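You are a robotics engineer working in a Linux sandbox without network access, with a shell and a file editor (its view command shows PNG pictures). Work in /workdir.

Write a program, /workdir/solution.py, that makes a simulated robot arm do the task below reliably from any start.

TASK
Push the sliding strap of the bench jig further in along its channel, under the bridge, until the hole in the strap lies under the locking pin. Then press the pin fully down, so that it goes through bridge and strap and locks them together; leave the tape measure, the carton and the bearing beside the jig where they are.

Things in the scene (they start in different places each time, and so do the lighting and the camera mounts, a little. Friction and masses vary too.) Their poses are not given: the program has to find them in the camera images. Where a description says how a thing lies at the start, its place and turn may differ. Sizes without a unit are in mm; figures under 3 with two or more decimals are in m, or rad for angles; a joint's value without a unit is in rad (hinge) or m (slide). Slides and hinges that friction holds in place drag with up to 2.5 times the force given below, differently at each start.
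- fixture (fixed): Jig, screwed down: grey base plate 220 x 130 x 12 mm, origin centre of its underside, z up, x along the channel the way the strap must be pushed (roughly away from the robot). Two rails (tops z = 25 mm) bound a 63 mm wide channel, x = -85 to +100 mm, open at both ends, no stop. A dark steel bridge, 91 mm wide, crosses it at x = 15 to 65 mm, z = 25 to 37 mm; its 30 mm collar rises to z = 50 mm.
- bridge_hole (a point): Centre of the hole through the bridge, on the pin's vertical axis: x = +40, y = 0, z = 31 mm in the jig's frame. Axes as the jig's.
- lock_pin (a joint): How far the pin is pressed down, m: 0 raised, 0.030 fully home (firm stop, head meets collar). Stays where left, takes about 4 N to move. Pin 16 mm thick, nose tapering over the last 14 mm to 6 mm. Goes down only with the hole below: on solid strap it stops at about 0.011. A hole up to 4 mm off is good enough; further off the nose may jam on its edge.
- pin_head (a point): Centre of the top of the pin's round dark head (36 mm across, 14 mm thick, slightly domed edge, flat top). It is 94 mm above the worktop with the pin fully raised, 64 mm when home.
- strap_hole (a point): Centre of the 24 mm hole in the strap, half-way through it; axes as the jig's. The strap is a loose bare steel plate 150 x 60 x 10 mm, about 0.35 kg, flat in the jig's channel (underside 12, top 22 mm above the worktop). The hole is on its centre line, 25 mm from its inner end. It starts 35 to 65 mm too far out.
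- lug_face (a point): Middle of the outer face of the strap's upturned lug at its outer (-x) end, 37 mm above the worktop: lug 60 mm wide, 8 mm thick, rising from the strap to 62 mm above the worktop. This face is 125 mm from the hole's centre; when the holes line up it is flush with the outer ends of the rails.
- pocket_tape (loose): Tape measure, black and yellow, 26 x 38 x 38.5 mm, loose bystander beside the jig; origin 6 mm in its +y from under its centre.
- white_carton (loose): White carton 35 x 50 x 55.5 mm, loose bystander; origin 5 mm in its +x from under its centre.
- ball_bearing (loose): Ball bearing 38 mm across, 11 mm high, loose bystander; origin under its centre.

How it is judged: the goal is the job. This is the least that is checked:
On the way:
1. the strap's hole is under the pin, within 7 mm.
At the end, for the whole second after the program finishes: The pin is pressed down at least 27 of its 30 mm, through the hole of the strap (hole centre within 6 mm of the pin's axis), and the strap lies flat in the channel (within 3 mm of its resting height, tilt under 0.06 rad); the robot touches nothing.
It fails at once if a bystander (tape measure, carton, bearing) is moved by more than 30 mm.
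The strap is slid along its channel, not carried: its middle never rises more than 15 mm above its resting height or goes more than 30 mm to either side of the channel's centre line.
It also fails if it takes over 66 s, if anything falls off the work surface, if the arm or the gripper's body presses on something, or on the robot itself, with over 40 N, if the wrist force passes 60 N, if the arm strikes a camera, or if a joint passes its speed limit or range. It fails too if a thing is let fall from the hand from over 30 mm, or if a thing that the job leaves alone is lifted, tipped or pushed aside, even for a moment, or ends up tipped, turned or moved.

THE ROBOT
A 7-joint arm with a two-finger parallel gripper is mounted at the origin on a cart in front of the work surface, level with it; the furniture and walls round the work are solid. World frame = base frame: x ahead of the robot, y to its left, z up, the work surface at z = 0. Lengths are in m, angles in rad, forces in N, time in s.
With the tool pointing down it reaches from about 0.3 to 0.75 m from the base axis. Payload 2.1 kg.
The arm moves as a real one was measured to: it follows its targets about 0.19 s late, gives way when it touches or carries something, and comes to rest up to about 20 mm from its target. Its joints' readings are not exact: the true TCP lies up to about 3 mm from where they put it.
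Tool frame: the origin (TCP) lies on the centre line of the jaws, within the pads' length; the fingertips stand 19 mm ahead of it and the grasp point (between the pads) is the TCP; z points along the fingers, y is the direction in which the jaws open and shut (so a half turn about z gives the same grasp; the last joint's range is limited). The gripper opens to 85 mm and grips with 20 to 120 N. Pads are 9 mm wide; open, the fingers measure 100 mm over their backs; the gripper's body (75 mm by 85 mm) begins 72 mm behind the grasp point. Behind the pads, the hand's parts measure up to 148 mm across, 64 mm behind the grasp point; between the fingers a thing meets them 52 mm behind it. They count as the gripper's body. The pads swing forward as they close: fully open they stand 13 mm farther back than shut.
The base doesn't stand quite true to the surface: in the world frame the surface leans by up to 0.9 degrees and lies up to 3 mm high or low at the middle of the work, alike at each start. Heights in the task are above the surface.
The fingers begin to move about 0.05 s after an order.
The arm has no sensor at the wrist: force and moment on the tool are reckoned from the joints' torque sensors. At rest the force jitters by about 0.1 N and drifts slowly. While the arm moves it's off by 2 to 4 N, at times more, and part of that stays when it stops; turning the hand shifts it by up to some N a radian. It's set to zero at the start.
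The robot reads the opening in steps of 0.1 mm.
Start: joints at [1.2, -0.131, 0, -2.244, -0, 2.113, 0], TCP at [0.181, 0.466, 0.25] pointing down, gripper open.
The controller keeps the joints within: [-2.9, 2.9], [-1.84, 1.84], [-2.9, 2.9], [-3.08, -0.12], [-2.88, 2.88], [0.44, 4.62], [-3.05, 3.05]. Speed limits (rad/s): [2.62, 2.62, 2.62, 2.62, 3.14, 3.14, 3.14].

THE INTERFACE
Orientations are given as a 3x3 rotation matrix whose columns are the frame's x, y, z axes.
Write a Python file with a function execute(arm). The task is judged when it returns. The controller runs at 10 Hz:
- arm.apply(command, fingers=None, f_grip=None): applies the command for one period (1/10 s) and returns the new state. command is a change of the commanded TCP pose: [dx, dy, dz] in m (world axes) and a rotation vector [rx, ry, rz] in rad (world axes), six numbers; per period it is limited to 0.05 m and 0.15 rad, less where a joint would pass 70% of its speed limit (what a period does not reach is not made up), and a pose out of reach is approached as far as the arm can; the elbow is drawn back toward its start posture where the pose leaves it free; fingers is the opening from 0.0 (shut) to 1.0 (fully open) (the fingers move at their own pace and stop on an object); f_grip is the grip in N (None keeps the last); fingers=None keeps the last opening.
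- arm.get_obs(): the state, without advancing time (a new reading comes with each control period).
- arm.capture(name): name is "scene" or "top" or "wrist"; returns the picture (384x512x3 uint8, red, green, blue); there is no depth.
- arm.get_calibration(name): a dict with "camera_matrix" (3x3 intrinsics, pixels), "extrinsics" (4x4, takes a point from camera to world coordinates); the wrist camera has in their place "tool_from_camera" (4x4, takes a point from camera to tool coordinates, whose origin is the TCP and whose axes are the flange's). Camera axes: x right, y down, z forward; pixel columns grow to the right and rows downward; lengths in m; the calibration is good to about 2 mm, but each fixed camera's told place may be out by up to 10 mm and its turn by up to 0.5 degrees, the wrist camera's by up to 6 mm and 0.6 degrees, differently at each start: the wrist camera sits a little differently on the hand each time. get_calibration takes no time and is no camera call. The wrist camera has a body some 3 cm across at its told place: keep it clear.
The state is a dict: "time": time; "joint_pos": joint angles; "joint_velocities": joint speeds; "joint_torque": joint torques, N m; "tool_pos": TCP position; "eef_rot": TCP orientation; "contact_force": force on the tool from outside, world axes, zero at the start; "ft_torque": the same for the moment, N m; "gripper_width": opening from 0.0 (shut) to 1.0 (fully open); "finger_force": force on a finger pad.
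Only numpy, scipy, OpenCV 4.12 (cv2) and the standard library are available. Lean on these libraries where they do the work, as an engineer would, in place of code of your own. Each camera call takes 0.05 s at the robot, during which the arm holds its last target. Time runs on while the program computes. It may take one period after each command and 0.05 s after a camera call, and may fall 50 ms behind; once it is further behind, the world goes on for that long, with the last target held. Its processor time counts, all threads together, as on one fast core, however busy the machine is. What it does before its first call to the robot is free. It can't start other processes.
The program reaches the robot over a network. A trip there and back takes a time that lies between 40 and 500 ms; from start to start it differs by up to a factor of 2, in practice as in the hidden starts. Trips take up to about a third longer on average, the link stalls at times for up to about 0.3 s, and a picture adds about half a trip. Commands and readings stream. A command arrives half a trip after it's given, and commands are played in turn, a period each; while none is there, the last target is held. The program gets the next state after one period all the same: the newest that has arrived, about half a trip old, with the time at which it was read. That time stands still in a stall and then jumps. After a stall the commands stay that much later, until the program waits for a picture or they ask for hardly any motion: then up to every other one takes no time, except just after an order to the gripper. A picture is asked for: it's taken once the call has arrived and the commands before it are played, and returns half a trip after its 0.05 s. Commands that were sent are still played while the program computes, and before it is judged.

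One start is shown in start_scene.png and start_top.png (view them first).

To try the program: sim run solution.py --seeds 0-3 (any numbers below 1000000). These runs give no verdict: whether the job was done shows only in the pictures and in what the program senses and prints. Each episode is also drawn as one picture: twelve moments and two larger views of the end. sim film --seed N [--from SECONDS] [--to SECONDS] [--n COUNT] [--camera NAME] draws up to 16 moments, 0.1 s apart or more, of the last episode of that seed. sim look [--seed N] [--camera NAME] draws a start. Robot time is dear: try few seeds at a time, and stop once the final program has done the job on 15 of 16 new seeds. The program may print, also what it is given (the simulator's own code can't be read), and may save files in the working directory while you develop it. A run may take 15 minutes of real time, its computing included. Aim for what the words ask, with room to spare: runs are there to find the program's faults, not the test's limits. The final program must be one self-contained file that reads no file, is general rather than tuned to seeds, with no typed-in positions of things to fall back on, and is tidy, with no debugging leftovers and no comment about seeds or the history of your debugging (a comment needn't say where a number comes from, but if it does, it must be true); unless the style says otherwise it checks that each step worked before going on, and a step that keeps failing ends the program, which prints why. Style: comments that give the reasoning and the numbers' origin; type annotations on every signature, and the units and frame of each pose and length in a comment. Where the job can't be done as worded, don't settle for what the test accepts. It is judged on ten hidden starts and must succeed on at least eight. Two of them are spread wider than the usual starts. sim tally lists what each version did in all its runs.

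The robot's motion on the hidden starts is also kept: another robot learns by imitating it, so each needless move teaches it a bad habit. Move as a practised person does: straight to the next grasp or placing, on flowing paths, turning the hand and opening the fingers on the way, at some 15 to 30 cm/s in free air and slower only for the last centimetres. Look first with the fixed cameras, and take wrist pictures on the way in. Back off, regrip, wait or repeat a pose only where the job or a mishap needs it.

View /workdir/start_scene.png

View /workdir/start_top.png

```bash
cd /workdir; ls -la; sim --help; sim run --help; sim look --help; sim film --help; nproc; python3 -V
```

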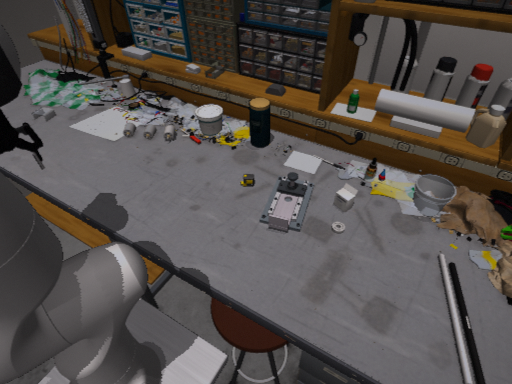

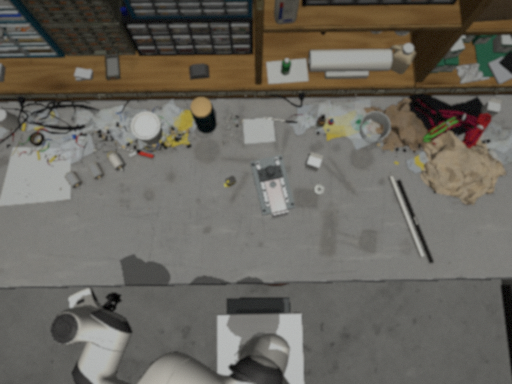

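```text
total 584
drwxr-xr-x  3 agent agent   4096 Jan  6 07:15 .
drwxr-xr-x 23 root  root    4096 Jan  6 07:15 ..
drwxr-xr-x  2 agent agent   4096 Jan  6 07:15 pics
-rw-r--r--  1 agent agent 299212 Jan  1  1970 start_scene.png
-rw-r--r--  1 agent agent 281403 Jan  1  1970 start_top.png
usage: sim [-h] {run,look,film,tally} ...

positional arguments:
  {run,look,film,tally}

options:
  -h, --help            show this help message and exit
usage: sim run [-h] [--seeds SEEDS] [--film] program

positional arguments:
  program

options:
  -h, --help     show this help message and exit
  --seeds SEEDS
  --film
usage: sim look [-h] [--seed SEED] [--camera CAMERA]

options:
  -h, --help       show this help message and exit
  --seed SEED
  --camera CAMERA
usage: sim film [-h] [--seed SEED] [--from START] [--to STOP] [--n N]
                [--camera CAMERA]

options:
  -h, --help       show this help message and exit
  --seed SEED
  --from START
  --to STOP
  --n N
  --camera CAMERA
4
Python 3.13.15
```

```bash
cd /workdir; for s in 0 1; do sim look --seed $s; done; sim look --seed 0 --camera wrist; ls pics; sim tally; python3 -c "import cv2,scipy,numpy;print(cv2.__version__,scipy.__version__,numpy.__version__)"; pip list 2>/dev/null
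```

```text
picture: /workdir/pics/look_1.png
picture: /workdir/pics/look_2.png
picture: /workdir/pics/look_3.png
look_1.png
look_2.png
look_3.png
no runs yet
4.12.0 1.16.1 2.3.5
```

View /workdir/pics/look_1.png

View /workdir/pics/look_2.png

View /workdir/pics/look_3.png

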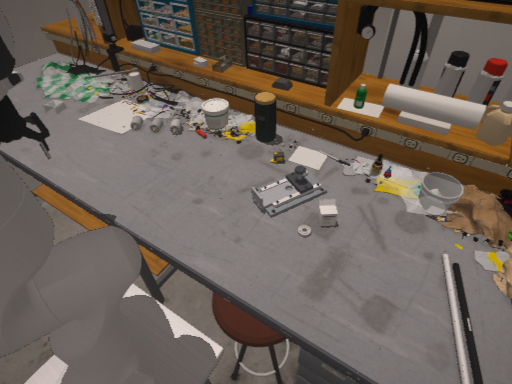

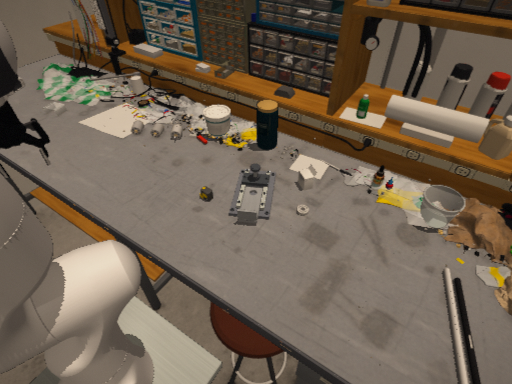

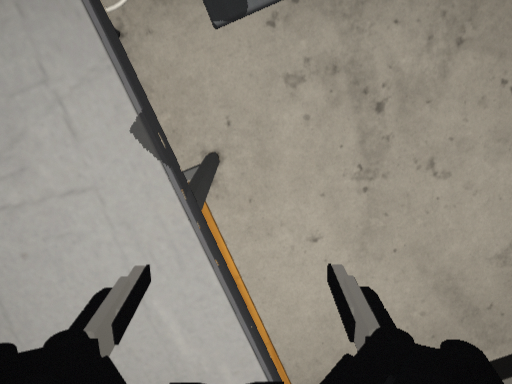

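```bash
cd /workdir; mkdir -p data; cat > probe0.py <<'E'
import numpy as np, pickle, time, os
def execute(arm):
    d={}
    o=arm.get_obs(); print(o)
    for n in ("top","scene","wrist"):
        d[n]=arm.capture(n); d['c_'+n]=arm.get_calibration(n); print(n,d['c_'+n], arm.get_obs()['time'])
    d['obs']=o
    i=len([f for f in os.listdir('/workdir/data') if f.startswith('p0_')])
    pickle.dump(d,open(f'/workdir/data/p0_{time.time():.3f}.pkl','wb'))
E
sim run probe0.py --seeds 0-1; ls data pics
```

```text
seed 0: ran (2.26 s)
  peaks (forces smoothed over 0.04 s; joint_speed as a share of its limit): {'wrist_N': 0.05, 'joint_speed': 0.0}
  printed:
    {'time': 0.0, 'joint_pos': array([ 1.19999467e+00, -1.26054313e-01,  5.31980298e-06, -2.24733752e+00,
            2.76435703e-09,  2.11215240e+00,  5.23727422e-06]), 'joint_velocities': array([-3.34211272e-03, -9.65463935e-04, -2.32743582e-03, -8.95978630e-06,
            1.73190545e-03,  4.88002849e-03,  6.94292066e-04]), 'joint_torque': array([  0.37924754, -27.63305754,   0.331703  ,  24.10988712,
             0.68550537,   2.6884484 ,   0.08383662]), 'tool_pos': array([0.1804507 , 0.46414633, 0.24608787]), 'eef_rot': array([[ 3.62347586e-01,  9.32037169e-01, -3.30795278e-03],
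           [ 9.31998314e-01, -3.62362685e-01, -8.51039392e-03],
           [-9.13068211e-03,  7.14273529e-07, -9.99958314e-01]]), 'contact_force': array([0., 0., 0.]), 'ft_torque': array([-0.00394992, -0.00255495, -0.0059413 ]), 'finger_force': 0.0, 'gripper_width': 0.9995316159250586}
    top {'camera_matrix': array([[421.34677492,   0.        , 258.02459934],
           [  0.        , 421.34677492, 196.83282301],
           [  0.        ,   0.        ,   1.        ]]), 'extrinsics': array([[-3.05851872e-04, -9.78821142e-01,  2.04717067e-01,
             2.61819549e-01],
           [-9.99993929e-01, -4.11245517e-04, -3.46031638e-03,
             3.20827907e-02],
           [ 3.47121981e-03, -2.04716883e-01, -9.78815074e-01,
             1.60986765e+00],
           [ 0.00000000e+00,  0.00000000e+00,  0.00000000e+00,
             1.00000000e+00]])} 0.2333
    scene {'camera_matrix': array([[312.39596255,   0.        , 260.92062002],
           [  0.        , 312.39596255, 190.36188952],
           [  0.        ,   0.        ,   1.        ]]), 'extrinsics': array([[ 0.53621247, -0.59121508,  0.60244578, -0.02619645],
           [-0.84388692, -0.36010311,  0.39771928, -0.38593383],
           [-0.01819504, -0.72165815, -0.69201045,  0.74671912],
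           [ 0.        ,  0.        ,  0.        ,  1.        ]])} 0.55
    wrist {'camera_matrix': array([[362.43435525,   0.        , 256.65224421],
           [  0.        , 362.43435525, 193.89926104],
           [  0.        ,   0.        ,   1.        ]]), 'tool_from_camera': array([[ 3.89784824e-04,  9.55542609e-01,  2.94852794e-01,
            -8.50466321e-02],
           [-9.99999790e-01,  5.25219207e-04, -3.80137448e-04,
            -1.03259407e-02],
           [-5.18099880e-04, -2.94852584e-01,  9.55542613e-01,
            -1.52148434e-01],
           [ 0.00000000e+00,  0.00000000e+00,  0.00000000e+00,
             1.00000000e+00]])} 0.8667
seed 1: ran (2.65 s)
  peaks (forces smoothed over 0.04 s; joint_speed as a share of its limit): {'wrist_N': 0.05, 'joint_speed': 0.0}
  printed:
    {'time': 0.0, 'joint_pos': array([ 1.19999805e+00, -1.26051217e-01,  6.08724077e-07, -2.24734088e+00,
            9.57039798e-07,  2.11216133e+00, -1.43981305e-06]), 'joint_velocities': array([-0.00286386,  0.00024912,  0.00391225,  0.00282034,  0.00214244,
            0.00239754,  0.00163127]), 'joint_torque': array([  0.38129684, -27.61780877,   0.33903364,  24.12803909,
             0.69908879,   2.694305  ,   0.08359786]), 'tool_pos': array([0.18045139, 0.46414698, 0.24608556]), 'eef_rot': array([[ 3.62343031e-01,  9.32038938e-01, -3.30838057e-03],
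           [ 9.32000109e-01, -3.62358135e-01, -8.50757023e-03],
           [-9.12820534e-03, -7.52268546e-07, -9.99958337e-01]]), 'contact_force': array([0., 0., 0.]), 'ft_torque': array([ 0.00586294, -0.01341413,  0.00396871]), 'finger_force': 0.0, 'gripper_width': 0.9995316159250586}
    top {'camera_matrix': array([[421.34677492,   0.        , 258.02459934],
           [  0.        , 421.34677492, 196.83282301],
           [  0.        ,   0.        ,   1.        ]]), 'extrinsics': array([[-1.89008723e-02, -9.82606867e-01,  1.84733598e-01,
             2.56765903e-01],
           [-9.99821199e-01,  1.84696104e-02, -4.05517349e-03,
             2.28895115e-02],
           [ 5.72683729e-04, -1.84777213e-01, -9.82780267e-01,
             1.60214508e+00],
           [ 0.00000000e+00,  0.00000000e+00,  0.00000000e+00,
             1.00000000e+00]])} 0.3083
    scene {'camera_matrix': array([[312.39596255,   0.        , 260.92062002],
           [  0.        , 312.39596255, 190.36188952],
           [  0.        ,   0.        ,   1.        ]]), 'extrinsics': array([[ 0.54967702, -0.56801661,  0.61254575, -0.00827902],
           [-0.83536191, -0.3781928 ,  0.39892441, -0.36638231],
           [ 0.00506471, -0.73097697, -0.68238333,  0.74579831],
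           [ 0.        ,  0.        ,  0.        ,  1.        ]])} 0.775
    wrist {'camera_matrix': array([[362.43435525,   0.        , 256.65224421],
           [  0.        , 362.43435525, 193.89926104],
           [  0.        ,   0.        ,   1.        ]]), 'tool_from_camera': array([[ 3.89784824e-04,  9.55542609e-01,  2.94852794e-01,
            -8.50469106e-02],
           [-9.99999790e-01,  5.25219207e-04, -3.80137448e-04,
            -1.03244659e-02],
           [-5.18099880e-04, -2.94852584e-01,  9.55542613e-01,
            -1.52151005e-01],
           [ 0.00000000e+00,  0.00000000e+00,  0.00000000e+00,
             1.00000000e+00]])} 1.2167
2 run
data:
p0_1799219772.727.pkl
p0_1799219773.040.pkl

pics:
look_1.png
look_2.png
look_3.png
```

```bash
cd /workdir; cat > v.py <<'E'
import pickle,glob,cv2,numpy as np
def rect(img,c,z=0.02,x0=0.35,x1=0.85,y0=-0.3,y1=0.3,s=0.001):
    K=c['camera_matrix'];T=np.linalg.inv(c['extrinsics'])
    X,Y=np.meshgrid(np.arange(x1,x0,-s),np.arange(y1,y0,-s),indexing='ij')
    P=np.stack([X,Y,np.full_like(X,z)],-1)@T[:3,:3].T+T[:3,3]
    uv=P@K.T;uv=(uv[...,:2]/uv[...,2:]).astype(np.float32)
    return cv2.remap(img,uv[...,0],uv[...,1],cv2.INTER_CUBIC)
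if __name__=='__main__':
  rows=[]
  for f in sorted(glob.glob('data/p0_*')):
    d=pickle.load(open(f,'rb'))
    rows.append(np.hstack([rect(d[n],d['c_'+n]) for n in('top','scene')]))
  cv2.imwrite('t.png',np.vstack(rows)[...,::-1])
E
python3 v.py
```

View /workdir/t.png

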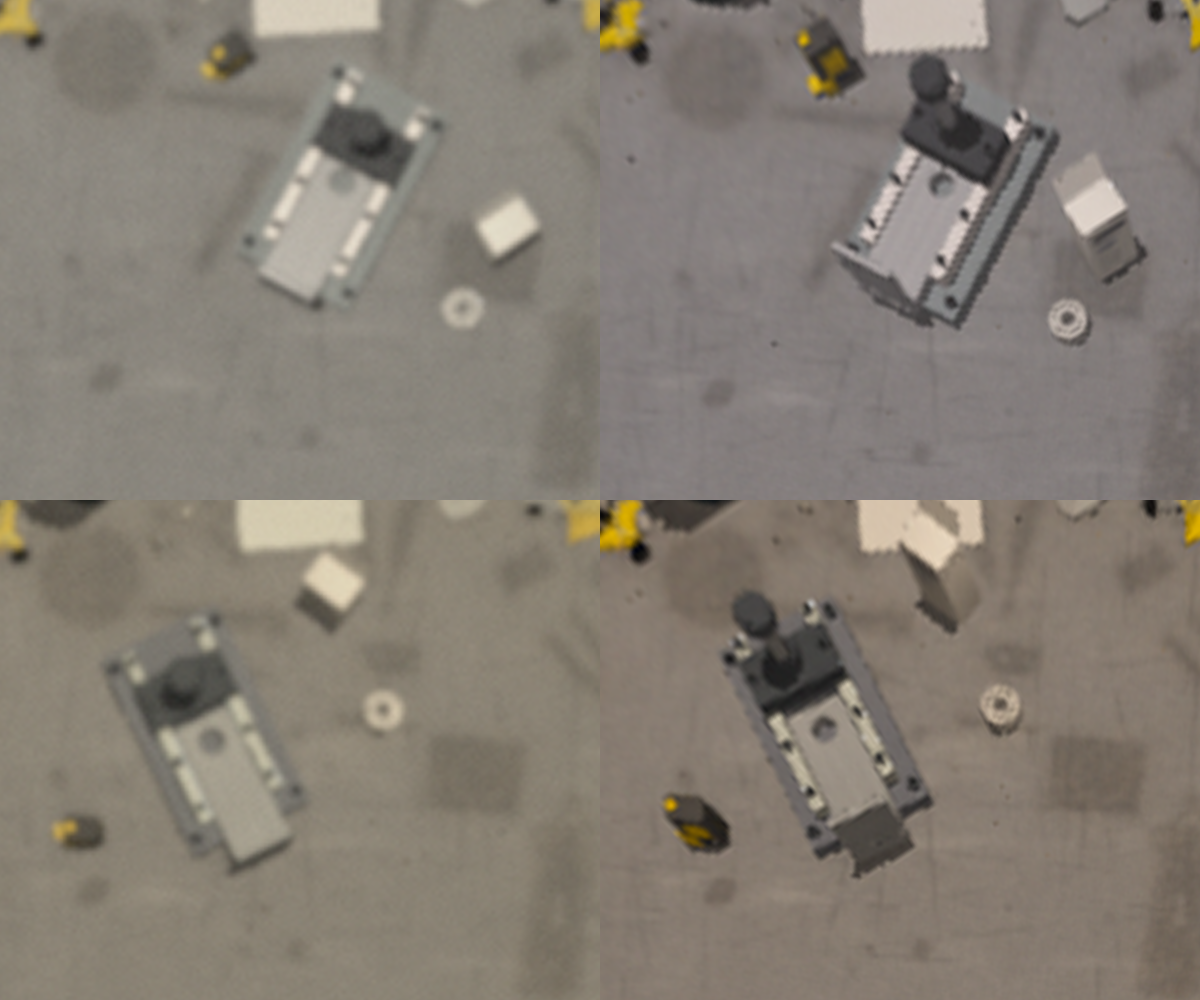

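```bash
cd /workdir; mkdir -p looks; for s in $(seq 0 29); do for c in top scene; do p=$(sim look --seed $s --camera $c | awk '{print $2}'); mv $p looks/${c}_$s.png; done; done; ls looks | wc -l; sim tally
cat > coarse.py <<'E'
import numpy as np, cv2
CELL=0.003
def rectify(img,c,z,xs,ys):
    K=c['camera_matrix'];T=np.linalg.inv(c['extrinsics'])
    X,Y=np.meshgrid(xs,ys)
    P=np.stack([X,Y,np.full_like(X,z)],-1)@T[:3,:3].T+T[:3,3]
    uv=P@K.T;uv=(uv[...,:2]/uv[...,2:]).astype(np.float32)
    return cv2.remap(img,uv[...,0],uv[...,1],cv2.INTER_LINEAR,borderMode=cv2.BORDER_REPLICATE)
def template(yaw):
    g=np.arange(-42,43)*CELL
    X,Y=np.meshgrid(g,g); x=X*np.cos(yaw)+Y*np.sin(yaw); y=np.abs(-X*np.sin(yaw)+Y*np.cos(yaw))
    t=np.zeros_like(x)
    t[(x>-.11)&(x<0.015)&(y<.03)]=0.5
    t[(x>-.085)&(x<.1)&(y>.0315)&(y<.0455)]=1
    t[(x>.015)&(x<.065)&(y<.0455)]=-1.2
    m=(np.abs(x)<.11)&(y<.065)
    return cv2.GaussianBlur(t.astype(np.float32),(0,0),1.0),m.astype(np.float32)
YAWS=np.radians(np.arange(-75,76,3)); TS=[template(a) for a in YAWS]
def find(img,c):
    xs=np.arange(0.25,0.95,CELL); ys=np.arange(-.5,.5,CELL)
    r=np.log(rectify(cv2.cvtColor(img,cv2.COLOR_RGB2GRAY),c,0.028,xs,ys).astype(np.float32)+10)
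    r-=r.mean()
    S=np.nan_to_num(np.stack([cv2.matchTemplate(r,t,cv2.TM_CCOEFF_NORMED,mask=m) for t,m in TS]),posinf=0)
    k,i,j=np.unravel_index(S.argmax(),S.shape)
    M=S.max(0); M[max(i-20,0):i+20,max(j-20,0):j+20]=0
    return xs[j+42],ys[i+42],YAWS[k],S.max(),M.max()
if __name__=='__main__':
    import pickle,glob,time
    from v import rect
    cv2.setNumThreads(1)
    c=pickle.load(open(sorted(glob.glob('data/p0_*'))[0],'rb'))['c_top']
    tiles=[]
    for s in range(30):
        im=cv2.imread(f'looks/top_{s}.png')[...,::-1].copy()
        t=time.time();x,y,a,sc,s2=find(im,c);print(s,np.round([x,y,np.degrees(a),sc,s2,time.time()-t],3))
        r=rect(im,c,0.028,s=0.002).copy()
        P=np.array([[-.11,-.065],[.11,-.065],[.11,.065],[-.11,.065]])@np.array([[np.cos(a),np.sin(a)],[-np.sin(a),np.cos(a)]])+[x,y]
        cv2.polylines(r,[np.int32(np.c_[(0.3-P[:,1])/.002,(.85-P[:,0])/.002])],True,(255,0,0));tiles.append(r)
    cv2.imwrite('t.png',np.vstack([np.hstack(tiles[i:i+6]) for i in range(0,30,6)])[...,::-1])
E
python3 coarse.py
```

View /workdir/t.png

```text
60
version 1, probe0.py: 2 runs, on seeds 0-1; peak wrist force 0 N, highest fall 0 mm, largest shift of a thing to be left alone 0 mm
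The program as it stands hasn't run.
0 [  0.67   -0.044 -27.      0.938   0.699   0.734]
1 [ 0.661  0.106 27.     0.914  0.736  0.703]
2 [  0.7    -0.086 -24.      0.892   0.706   0.713]
3 [ 6.10e-01 -5.00e-03  6.00e+00  9.37e-01  6.96e-01  7.11e-01]
4 [  0.55    0.025 -24.      0.919   0.699   0.714]
5 [  0.541   0.148 -12.      0.919   0.748   0.717]
6 [ 0.646  0.034 -9.     0.898  0.694  0.716]
7 [  0.643   0.259 -15.      0.931   0.734   0.717]
8 [ 0.562  0.049 21.     0.915  0.729  0.747]
9 [ 0.55  -0.092 12.     0.9    0.651  0.724]
10 [  0.613  -0.026 -18.      0.943   0.698   0.713]
11 [ 5.83e-01 -2.60e-02 -2.70e+01  8.69e-01  7.04e-01  7.25e-01]
12 [  0.658   0.241 -21.      0.925   0.742   0.729]
13 [  0.679   0.172 -12.      0.932   0.731   0.724]
14 [6.19e-01 1.30e-02 2.10e+01 9.43e-01 7.11e-01 7.18e-01]
15 [  0.613   0.124 -27.      0.9     0.735   0.715]
16 [ 0.622 -0.098 -9.     0.906  0.695  0.718]
17 [ 0.655  0.01  -6.     0.91   0.701  0.713]
18 [  0.517   0.172 -27.      0.938   0.743   0.717]
19 [  0.61    0.211 -24.      0.945   0.745   0.712]
20 [ 0.619 -0.032  3.     0.826  0.688  0.722]
21 [  0.559   0.124 -24.      0.935   0.739   0.719]
22 [ 0.61  -0.041  9.     0.912  0.689  0.719]
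23 [  0.691   0.157 -24.      0.885   0.7     0.724]
24 [ 0.604 -0.134  3.     0.888  0.7    0.722]
25 [ 0.628 -0.119 -9.     0.844  0.711  0.716]
26 [ 0.676 -0.122 12.     0.943  0.705  0.733]
27 [  0.619   0.037 -12.      0.907   0.693   0.727]
28 [  0.673   0.058 -21.      0.892   0.728   0.725]
29 [  0.613   0.04  -12.      0.909   0.698   0.734]
```

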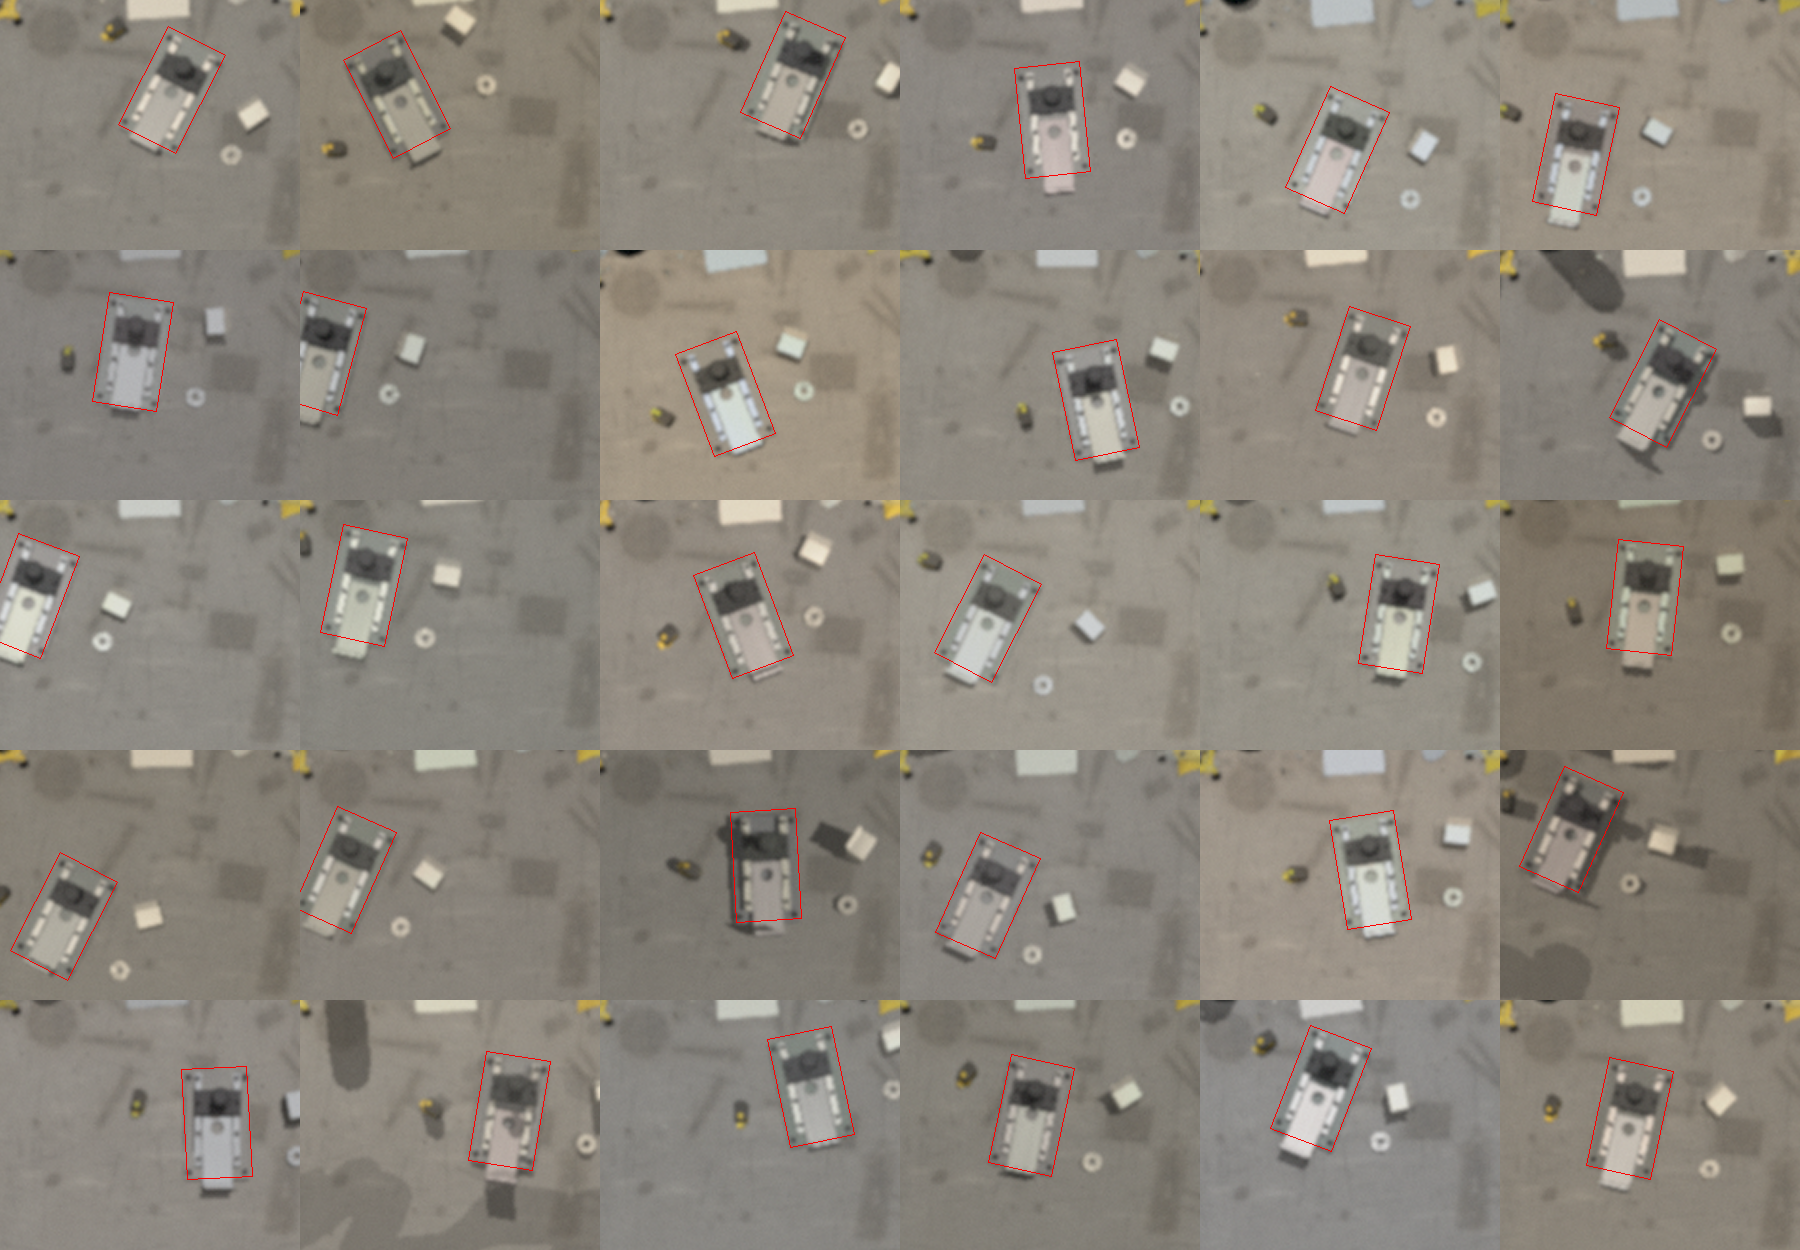

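```bash
cd /workdir; (sed '/^if __name__/,$d' coarse.py; cat <<'E'
import pickle,time
from scipy.spatial.transform import Rotation as Rot
def execute(arm):
    log=[];pics=[]
    top=arm.capture('top');c=arm.get_calibration('top')
    x,y,a,_,_=find(top,c);print(x,y,a)
    J=Rot.from_euler('z',a); o=arm.get_obs()
    st={'p':np.array([0.181,0.466,0.25]),'R':Rot.from_matrix(o['eef_rot'])}
    def step(p,R,f=None):
        o=arm.apply(np.r_[p-st['p'],(R*st['R'].inv()).as_rotvec()],fingers=f); st['p'],st['R']=p,R
        log.append(dict(o,cp=p,cR=R.as_matrix())); return o
    def go(pj,tilt,T,f=None,hold=8):
        p1=J.apply(pj)+[x,y,0];R1=J*Rot.from_euler('y',-tilt,degrees=True)*Rot.from_euler('x',np.pi)
        p0,R0=st['p'],st['R'];n=int(T*10)
        for i in range(1,n+1):
            u=i/n;u=u*u*(3-2*u)
            step(p0+(p1-p0)*u,Rot.from_rotvec((R1*R0.inv()).as_rotvec()*u)*R0,f)
        for i in range(hold): o=step(p1,R1)
        im=arm.capture('wrist');o2=arm.get_obs();pics.append((im,o2,len(log)))
        print(np.round((o2['tool_pos']-p1)*1e3,1),np.round((Rot.from_matrix(o2['eef_rot'])*R1.inv()).as_rotvec(degrees=True),2),o2['contact_force'].round(1),o2['time'])
    go([-.13,0,.17],12,2.8)
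    go([-.13,0,.17],12,.1,0.0,8)
    go([-.2,0,.10],0,1.0)
    go([-.2,0,.055],0,.6)
    for i in range(15): step(st['p']+J.apply([.001,0,0]),st['R'])
    go([-.185,0,.16],0,.8,hold=0)
    go([.04,0,.15],0,1.2)
    pickle.dump(dict(log=log,pics=pics,jig=(x,y,a),cw=arm.get_calibration('wrist')),open(f'/workdir/data/p1_{time.time():.0f}.pkl','wb'))
E
) > probe1.py; sim run probe1.py --seeds 1; ls pics data
cat > sh.py <<'E'
import pickle,glob,cv2,numpy as np,sys
d=pickle.load(open(sorted(glob.glob('data/p1_*'))[-1],'rb'))
ims=[cv2.resize(p[0],None,fx=1.25,fy=1.25) for p in d['pics']]
cv2.imwrite('t.png',np.vstack([np.hstack(ims[:3]),np.hstack(ims[3:6])])[...,::-1])
for l in d['log']: print(round(l['time'],2),(l['cp']*1e3).round(1),((l['tool_pos']-l['cp'])*1e3).round(1),l['contact_force'].round(1),round(l['gripper_width'],2))
E
python3 sh.py
```

View /workdir/t.png

```text
seed 1: ran (17.05 s, 0.42 s of it while the program computed)
  peaks (forces smoothed over 0.04 s; joint_speed as a share of its limit): {'wrist_N': 1.09, 'joint_speed': 0.36}
  printed:
    0.6220000000000003 0.09400000000000053 0.47123889803846897
    [-9.6 -0.4 -5.1] [-0.15  0.87 -0.46] [-5.1 -0.1 -1.4] 4.8417
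    [-9.6 -0.5 -5.2] [-0.19  0.84 -0.47] [-5.4 -0.2 -0.6] 6.2083
    [ 0.2  1.9 -4.3] [ 0.81 -0.5   0.29] [-2.  -0.5  1.1] 8.475
    [-6.4 -0.6 -4.3] [-0.    0.86  0.4 ] [-3.1 -0.1  1.4] 10.375
    [ 2.4  2.7 -9. ] [ 1.03 -0.51  0.39] [-3.2 -0.6 -0.2] 13.1167
    [-4.4  0.5 -6.3] [ 1.2  -0.43  0.37] [-4.1 -0.7 -0.5] 15.6083
seed 1 drawn, picture: /workdir/pics/film_3_1.png
1 run
data:
p0_1799219772.727.pkl
p0_1799219773.040.pkl
p1_1799220058.pkl

pics:
film_3_1.png
look_1.png
look_2.png
look_3.png
0.83 [182.2 464.4 249.7] [-1.8 -0.2 -3.6] [-0.   0.1  0.1] 1.0
0.94 [185.7 459.7 248.8] [-5.3  4.4 -2.7] [0.  0.3 0. ] 1.0
1.03 [191.4 452.2 247.4] [-10.9  11.9  -1.4] [-0.  0.  0.] 1.0
1.15 [199.  442.1 245.6] [-18.6  22.    0.5] [0.  0.2 0.1] 1.0
1.23 [208.4 429.7 243.3] [-27.9  34.3   2.7] [-0.5  0.3  0.3] 1.0
1.34 [219.4 415.1 240.6] [-37.6  47.2   4.2] [-0.6  0.5  1.4] 1.0
1.44 [231.8 398.7 237.5] [-46.2  59.3   4.7] [-0.8  1.2  0.7] 1.0
1.51 [245.5 380.6 234.1] [-55.8  73.    6.1] [-0.5  1.1  0.9] 1.0
1.65 [260.2 361.  230.5] [-59.1  80.4   6.1] [-0.6  1.8  0.4] 1.0
1.75 [275.8 340.3 226.7] [-64.3  89.3   7.7] [-0.9  0.9  0. ] 1.0
1.85 [292.1 318.7 222.7] [-69.4  97.4   9.5] [-1.4  1.5 -0. ] 1.0
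1.94 [309.  296.4 218.5] [-74.6 105.3  11.3] [-0.1  1.7  1. ] 1.0
2.04 [326.2 273.5 214.3] [-77.4 109.9  12.5] [-1.6  1.8  0.2] 1.0
2.15 [343.6 250.5 210. ] [-77.8 111.   13. ] [-1.7  1.4 -0.6] 1.0
2.24 [361.  227.4 205.7] [-80.2 114.1  13.9] [-0.6  1.2  0.5] 1.0
2.33 [378.2 204.6 201.5] [-82.2 116.2  14.5] [-1.5  0.5 -0.2] 1.0
2.44 [395.  182.3 197.3] [-80.9 113.4  14.3] [-1.9  1.5 -0.1] 1.0
2.54 [411.4 160.6 193.3] [-80.5 111.4  14.2] [-2.1  0.8 -0.2] 1.0
2.64 [427.  139.9 189.5] [-79.5 108.5  14. ] [-2.   0.5  0.3] 1.0
2.74 [441.7 120.4 185.9] [-77.9 104.6  13.5] [-2.3 -0.  -1.2] 1.0
2.83 [455.4 102.3 182.5] [-77.4 101.6  13.9] [-2.7  0.9 -0.6] 1.0
2.95 [467.8  85.9 179.4] [-72.7  91.8  14.4] [-3.9 -0.1  0.1] 1.0
3.03 [478.8  71.3 176.7] [-71.6  88.1  15.2] [-1.6  0.6  0.2] 1.0
3.12 [488.2  58.9 174.4] [-68.7  80.8  14.1] [-2.6  0.3 -0.5] 1.0
3.24 [495.8  48.8 172.6] [-62.6  67.3  10.6] [-3.2  0.1 -1.4] 1.0
3.33 [501.4  41.3 171.2] [-58.   58.8   8.5] [-5.   0.  -0.8] 1.0
3.45 [505.   36.6 170.3] [-48.4  45.6   5.8] [-3.8  0.1 -0. ] 1.0
3.54 [506.2  35.  170. ] [-40.   34.9   3.8] [-2.9  0.5 -2.2] 1.0
3.63 [506.2  35.  170. ] [-31.5  24.2   1.6] [-3.4 -0.6 -1.5] 1.0
3.73 [506.2  35.  170. ] [-24.2  15.3  -0.4] [-3.8  0.4 -1.7] 1.0
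3.84 [506.2  35.  170. ] [-17.    6.6  -2.7] [-4.6  0.6 -1.5] 1.0
3.91 [506.2  35.  170. ] [-14.1   2.9  -3.8] [-4.6  0.1  0.1] 1.0
4.04 [506.2  35.  170. ] [-10.9  -1.3  -5.2] [-4.9  0.4 -0.6] 1.0
4.14 [506.2  35.  170. ] [-10.1  -1.5  -5.5] [-4.8  0.7 -1. ] 1.0
4.23 [506.2  35.  170. ] [-9.8 -0.8 -5.5] [-4.7 -0.2 -1.1] 1.0
4.33 [506.2  35.  170. ] [-9.8 -0.2 -5.3] [-5.   0.2 -1.2] 1.0
4.95 [506.2  35.  170. ] [-9.6 -0.5 -5.2] [-5.1 -0.2 -1.2] 1.0
5.04 [506.2  35.  170. ] [-9.7 -0.5 -5.2] [-5.2 -0.  -1. ] 1.0
5.14 [506.2  35.  170. ] [-9.7 -0.5 -5.2] [-5.1 -0.2 -1. ] 1.0
5.24 [506.2  35.  170. ] [-9.7 -0.5 -5.2] [-5.4 -0.  -1.3] 0.92
5.32 [506.2  35.  170. ] [-9.6 -0.5 -5.2] [-4.9 -0.1 -0.9] 0.78
5.45 [506.2  35.  170. ] [-9.6 -0.4 -5.1] [-5.2 -0.3 -1.1] 0.55
5.54 [506.2  35.  170. ] [-9.6 -0.4 -5.1] [-4.9 -0.  -0.8] 0.39
5.64 [506.2  35.  170. ] [-9.6 -0.4 -5.1] [-5.1 -0.2 -1.1] 0.21
5.72 [506.2  35.  170. ] [-9.6 -0.4 -5.1] [-5.2 -0.1 -0.9] 0.08
6.31 [504.4  34.1 168. ] [-7.8  0.3 -3.3] [-5.5 -0.2 -0.6] 0.0
6.4 [499.7  31.7 162.7] [-3.1  2.7  2. ] [-5.7 -0.2 -0.7] 0.0
6.5 [492.7  28.1 154.9] [3.9 6.2 9.9] [-5.7 -0.1 -0.7] 0.0
6.61 [484.2  23.8 145.4] [12.4 10.5 19.4] [-5.6  0.  -0.7] 0.0
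6.71 [475.   19.1 135. ] [21.4 14.9 29.2] [-5.8  0.3 -0. ] 0.0
6.82 [465.8  14.4 124.6] [29.9 18.5 37.1] [-4.3  0.6  0.2] 0.0
6.9 [457.3  10.1 115.1] [36.4 21.3 42.5] [-3.3  0.2  0. ] 0.0
6.99 [450.3   6.5 107.3] [38.7 22.4 43.1] [-1.8  0.   1. ] 0.0
7.11 [445.5   4.1 102. ] [34.2 20.  36.5] [-3.7 -0.2  0.4] 0.0
7.21 [443.8   3.2 100. ] [26.9 16.  27.7] [-3.9 -1.1  0.6] 0.0
7.31 [443.8   3.2 100. ] [18.1 11.1 17.5] [-3.8 -0.1  0.9] 0.0
7.4 [443.8   3.2 100. ] [10.9  7.2  9.3] [-2.7 -0.7  0.2] 0.0
7.5 [443.8   3.2 100. ] [4.9 4.1 2.2] [-3.9  0.4  0.4] 0.0
7.61 [443.8   3.2 100. ] [ 1.3  2.3 -2.6] [-3.2  0.3 -0. ] 0.0
7.71 [443.8   3.2 100. ] [ 0.3  1.9 -4.2] [-2.2 -0.   0.5] 0.0
7.82 [443.8   3.2 100. ] [ 0.2  2.  -4.4] [-2.2 -0.3  1.2] 0.0
7.9 [443.8   3.2 100. ] [ 0.2  2.1 -4.4] [-2.1 -0.4  0.9] 0.0
7.99 [443.8   3.2 100. ] [ 0.2  2.1 -4.4] [-1.8 -0.4  1.2] 0.0
8.58 [443.8   3.2  96.7] [ 0.2  1.9 -1. ] [-2.3 -0.4  1.1] 0.0
8.69 [443.8   3.2  88.3] [0.2 1.9 7.3] [-2.3 -0.4  1.2] 0.0
8.78 [443.8   3.2  77.5] [ 0.2  1.9 18.2] [-2.4 -0.3  1.1] 0.0
8.88 [443.8   3.2  66.7] [ 0.2  1.9 29. ] [-2.4 -0.3  1.4] 0.0
8.98 [443.8   3.2  58.3] [-0.2  1.9 36.7] [-2.4  0.   1.2] 0.0
9.07 [443.8   3.2  55. ] [-1.7  1.6 37.3] [-2.2 -1.1  1.2] 0.0
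9.18 [443.8   3.2  55. ] [-3.4  1.1 30.4] [-2.1 -0.9  1.9] 0.0
9.28 [443.8   3.2  55. ] [-4.2  0.5 21.8] [-3.6  0.4  0.1] 0.0
9.38 [443.8   3.2  55. ] [-5.1 -0.2 10.5] [-3.8 -0.3  0.2] 0.0
9.48 [443.8   3.2  55. ] [-5.9 -0.6  1.9] [-2.3 -1.   0.1] 0.0
9.58 [443.8   3.2  55. ] [-6.6 -0.8 -3. ] [-3.1  0.2  0.7] 0.0
9.67 [443.8   3.2  55. ] [-6.8 -0.8 -4.3] [-2.6  0.1  1.1] 0.0
9.78 [443.8   3.2  55. ] [-6.6 -0.8 -4.3] [-2.9 -0.   1.7] 0.0
9.89 [443.8   3.2  55. ] [-6.4 -0.8 -4.3] [-3.  -0.1  1.6] 0.0
10.48 [444.7   3.7  55. ] [-7.3 -1.1 -4.3] [-3.2 -0.2  1.6] 0.0
10.58 [445.6   4.1  55. ] [-8.2 -1.6 -4.3] [-3.  -0.4  1.5] 0.0
10.68 [446.5   4.6  55. ] [-9.1 -2.  -4.3] [-3.1 -0.2  1.5] 0.0
10.75 [447.4   5.   55. ] [-10.   -2.5  -4.3] [-2.9 -0.1  1.6] 0.0
10.88 [448.3   5.5  55. ] [-10.8  -2.7  -4.3] [-2.8 -0.1  1.4] 0.0
10.97 [449.1   5.9  55. ] [-11.6  -2.7  -4.3] [-2.8 -0.3  1.6] 0.0
11.08 [450.    6.4  55. ] [-12.   -2.7  -4. ] [-2.9 -0.   1.1] 0.0
11.17 [450.9   6.8  55. ] [-12.3  -2.7  -3.7] [-2.6 -0.7  0.7] 0.0
11.27 [451.8   7.3  55. ] [-12.3  -2.7  -3.2] [-3.3 -1.  -0.1] 0.0
11.38 [452.7   7.7  55. ] [-12.2  -2.7  -2.6] [-2.7 -0.8  0.1] 0.0
11.47 [453.6   8.2  55. ] [-12.3  -2.8  -2.2] [-3.  -1.5  0.1] 0.0
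11.57 [454.5   8.6  55. ] [-12.3  -2.8  -2. ] [-2.8 -1.3 -0.2] 0.0
11.67 [455.4   9.1  55. ] [-12.4  -2.8  -1.9] [-3.1 -1.7 -0.4] 0.0
11.78 [456.3   9.6  55. ] [-12.2  -2.7  -1.9] [-3.4 -1.5 -0.8] 0.0
11.85 [457.2  10.   55. ] [-12.4  -2.8  -2. ] [-3.5 -1.9 -0.2] 0.0
11.97 [457.2  10.   59.5] [-11.3  -2.3  -6.6] [-3.2 -1.9 -0.4] 0.0
12.07 [457.2  10.   71.4] [-10.2  -1.8 -18.6] [-3.3 -2.  -0.2] 0.0
12.18 [457.2  10.   88.2] [ -9.3  -1.3 -35.4] [-3.4 -1.9 -0.4] 0.0
12.27 [457.2  10.  107.5] [ -8.3  -0.9 -54.7] [-3.5 -1.6 -0.3] 0.0
12.38 [457.2  10.  126.8] [ -6.7  -0.5 -73.2] [-4.2 -1.7 -0.4] 0.0
12.46 [457.2  10.  143.6] [ -4.6  -0.3 -88.2] [-4.2 -1.2  0.1] 0.0
12.57 [457.2  10.  155.5] [ -2.2   0.1 -92.2] [-3.9  0.2 -0.7] 0.0
12.68 [457.2  10.  160. ] [  0.1   0.7 -82.7] [-3.2  0.6 -0.3] 0.0
13.22 [461.1  12.  159.8] [-2.2  0.7 -5.4] [-3.8 -0.8 -0.3] 0.0
13.33 [472.   17.6 159.3] [-13.6  -4.8  -5. ] [-3.2 -0.5 -0.4] 0.0
13.44 [488.5  26.  158.4] [-30.3 -13.2  -4.2] [-3.1 -0.7 -0.2] 0.0
13.53 [509.1  36.5 157.4] [-50.9 -23.7  -3.2] [-3.  -0.7  0.1] 0.0
13.63 [532.6  48.4 156.2] [-74.3 -34.8  -2. ] [-3.6 -1.5 -0.4] 0.0
13.73 [557.4  61.1 155. ] [-96.1 -44.8   0. ] [-4.8 -0.7 -0.7] 0.0
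13.82 [582.2  73.7 153.8] [-113.6  -53.4    2.6] [-3.6 -1.  -1. ] 0.0
13.94 [605.7  85.7 152.6] [-119.1  -56.5    5.7] [-4.9 -1.2 -1. ] 0.0
14.02 [626.3  96.2 151.6] [-125.6  -60.     7.4] [-4.  -1.1 -0. ] 0.0
14.11 [642.8 104.6 150.7] [-122.1  -57.9    8.4] [-3.8 -1.6  0.3] 0.0
14.23 [653.7 110.1 150.2] [-103.4  -47.2    7.7] [-3.8 -0.3  0.3] 0.0
14.33 [657.6 112.2 150. ] [-83.5 -36.3   5.9] [-4.1 -1.4  0.6] 0.0
14.43 [657.6 112.2 150. ] [-61.  -24.5   3.4] [-3.8 -0.2 -1.3] 0.0
14.53 [657.6 112.2 150. ] [-42.7 -15.2   0.8] [-3.7  0.  -0.5] 0.0
14.61 [657.6 112.2 150. ] [-28.8  -8.6  -1.7] [-2.5  0.2 -0.2] 0.0
14.72 [657.6 112.2 150. ] [-15.1  -2.5  -4.9] [-2.5 -0.4  0.4] 0.0
14.83 [657.6 112.2 150. ] [-8.5 -0.2 -7.2] [-3.1  0.1  0. ] 0.0
14.93 [657.6 112.2 150. ] [-6.1  0.2 -7.9] [-4.3  0.2  0.2] 0.0
15.03 [657.6 112.2 150. ] [-5.   0.4 -7.6] [-4.1 -0.6 -0.1] 0.0
15.12 [657.6 112.2 150. ] [-4.7  0.4 -6.9] [-4.6 -0.7  0. ] 0.0
```

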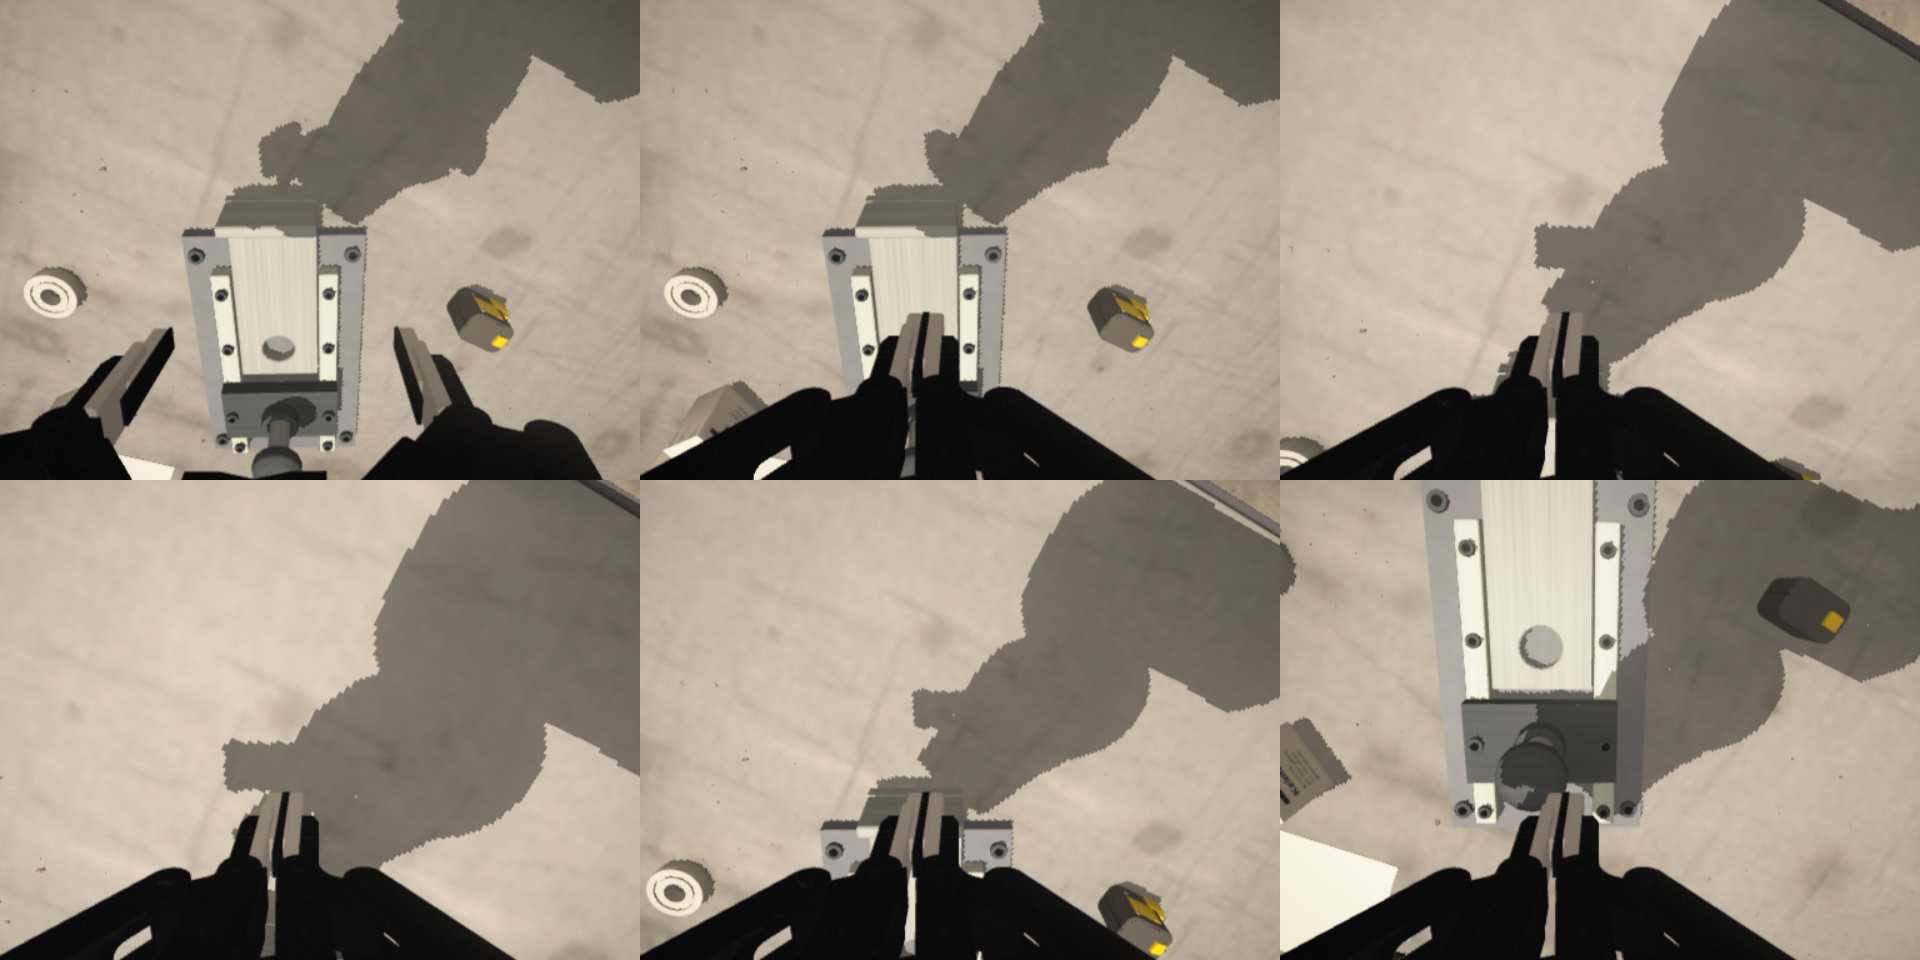

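View /workdir/pics/film_3_1.png

```bash
cd /workdir; python3 -c "
import pickle,glob,cv2,numpy as np
d=pickle.load(open(sorted(glob.glob('data/p1_*'))[-1],'rb'))
a=cv2.resize(d['pics'][0][0][130:384,100:340],None,fx=4,fy=4,interpolation=cv2.INTER_CUBIC)
b=cv2.resize(d['pics'][5][0][0:339,90:330],(720,1016),interpolation=cv2.INTER_CUBIC)
cv2.imwrite('t.png',np.hstack([a,b])[...,::-1])"
```

View /workdir/t.png

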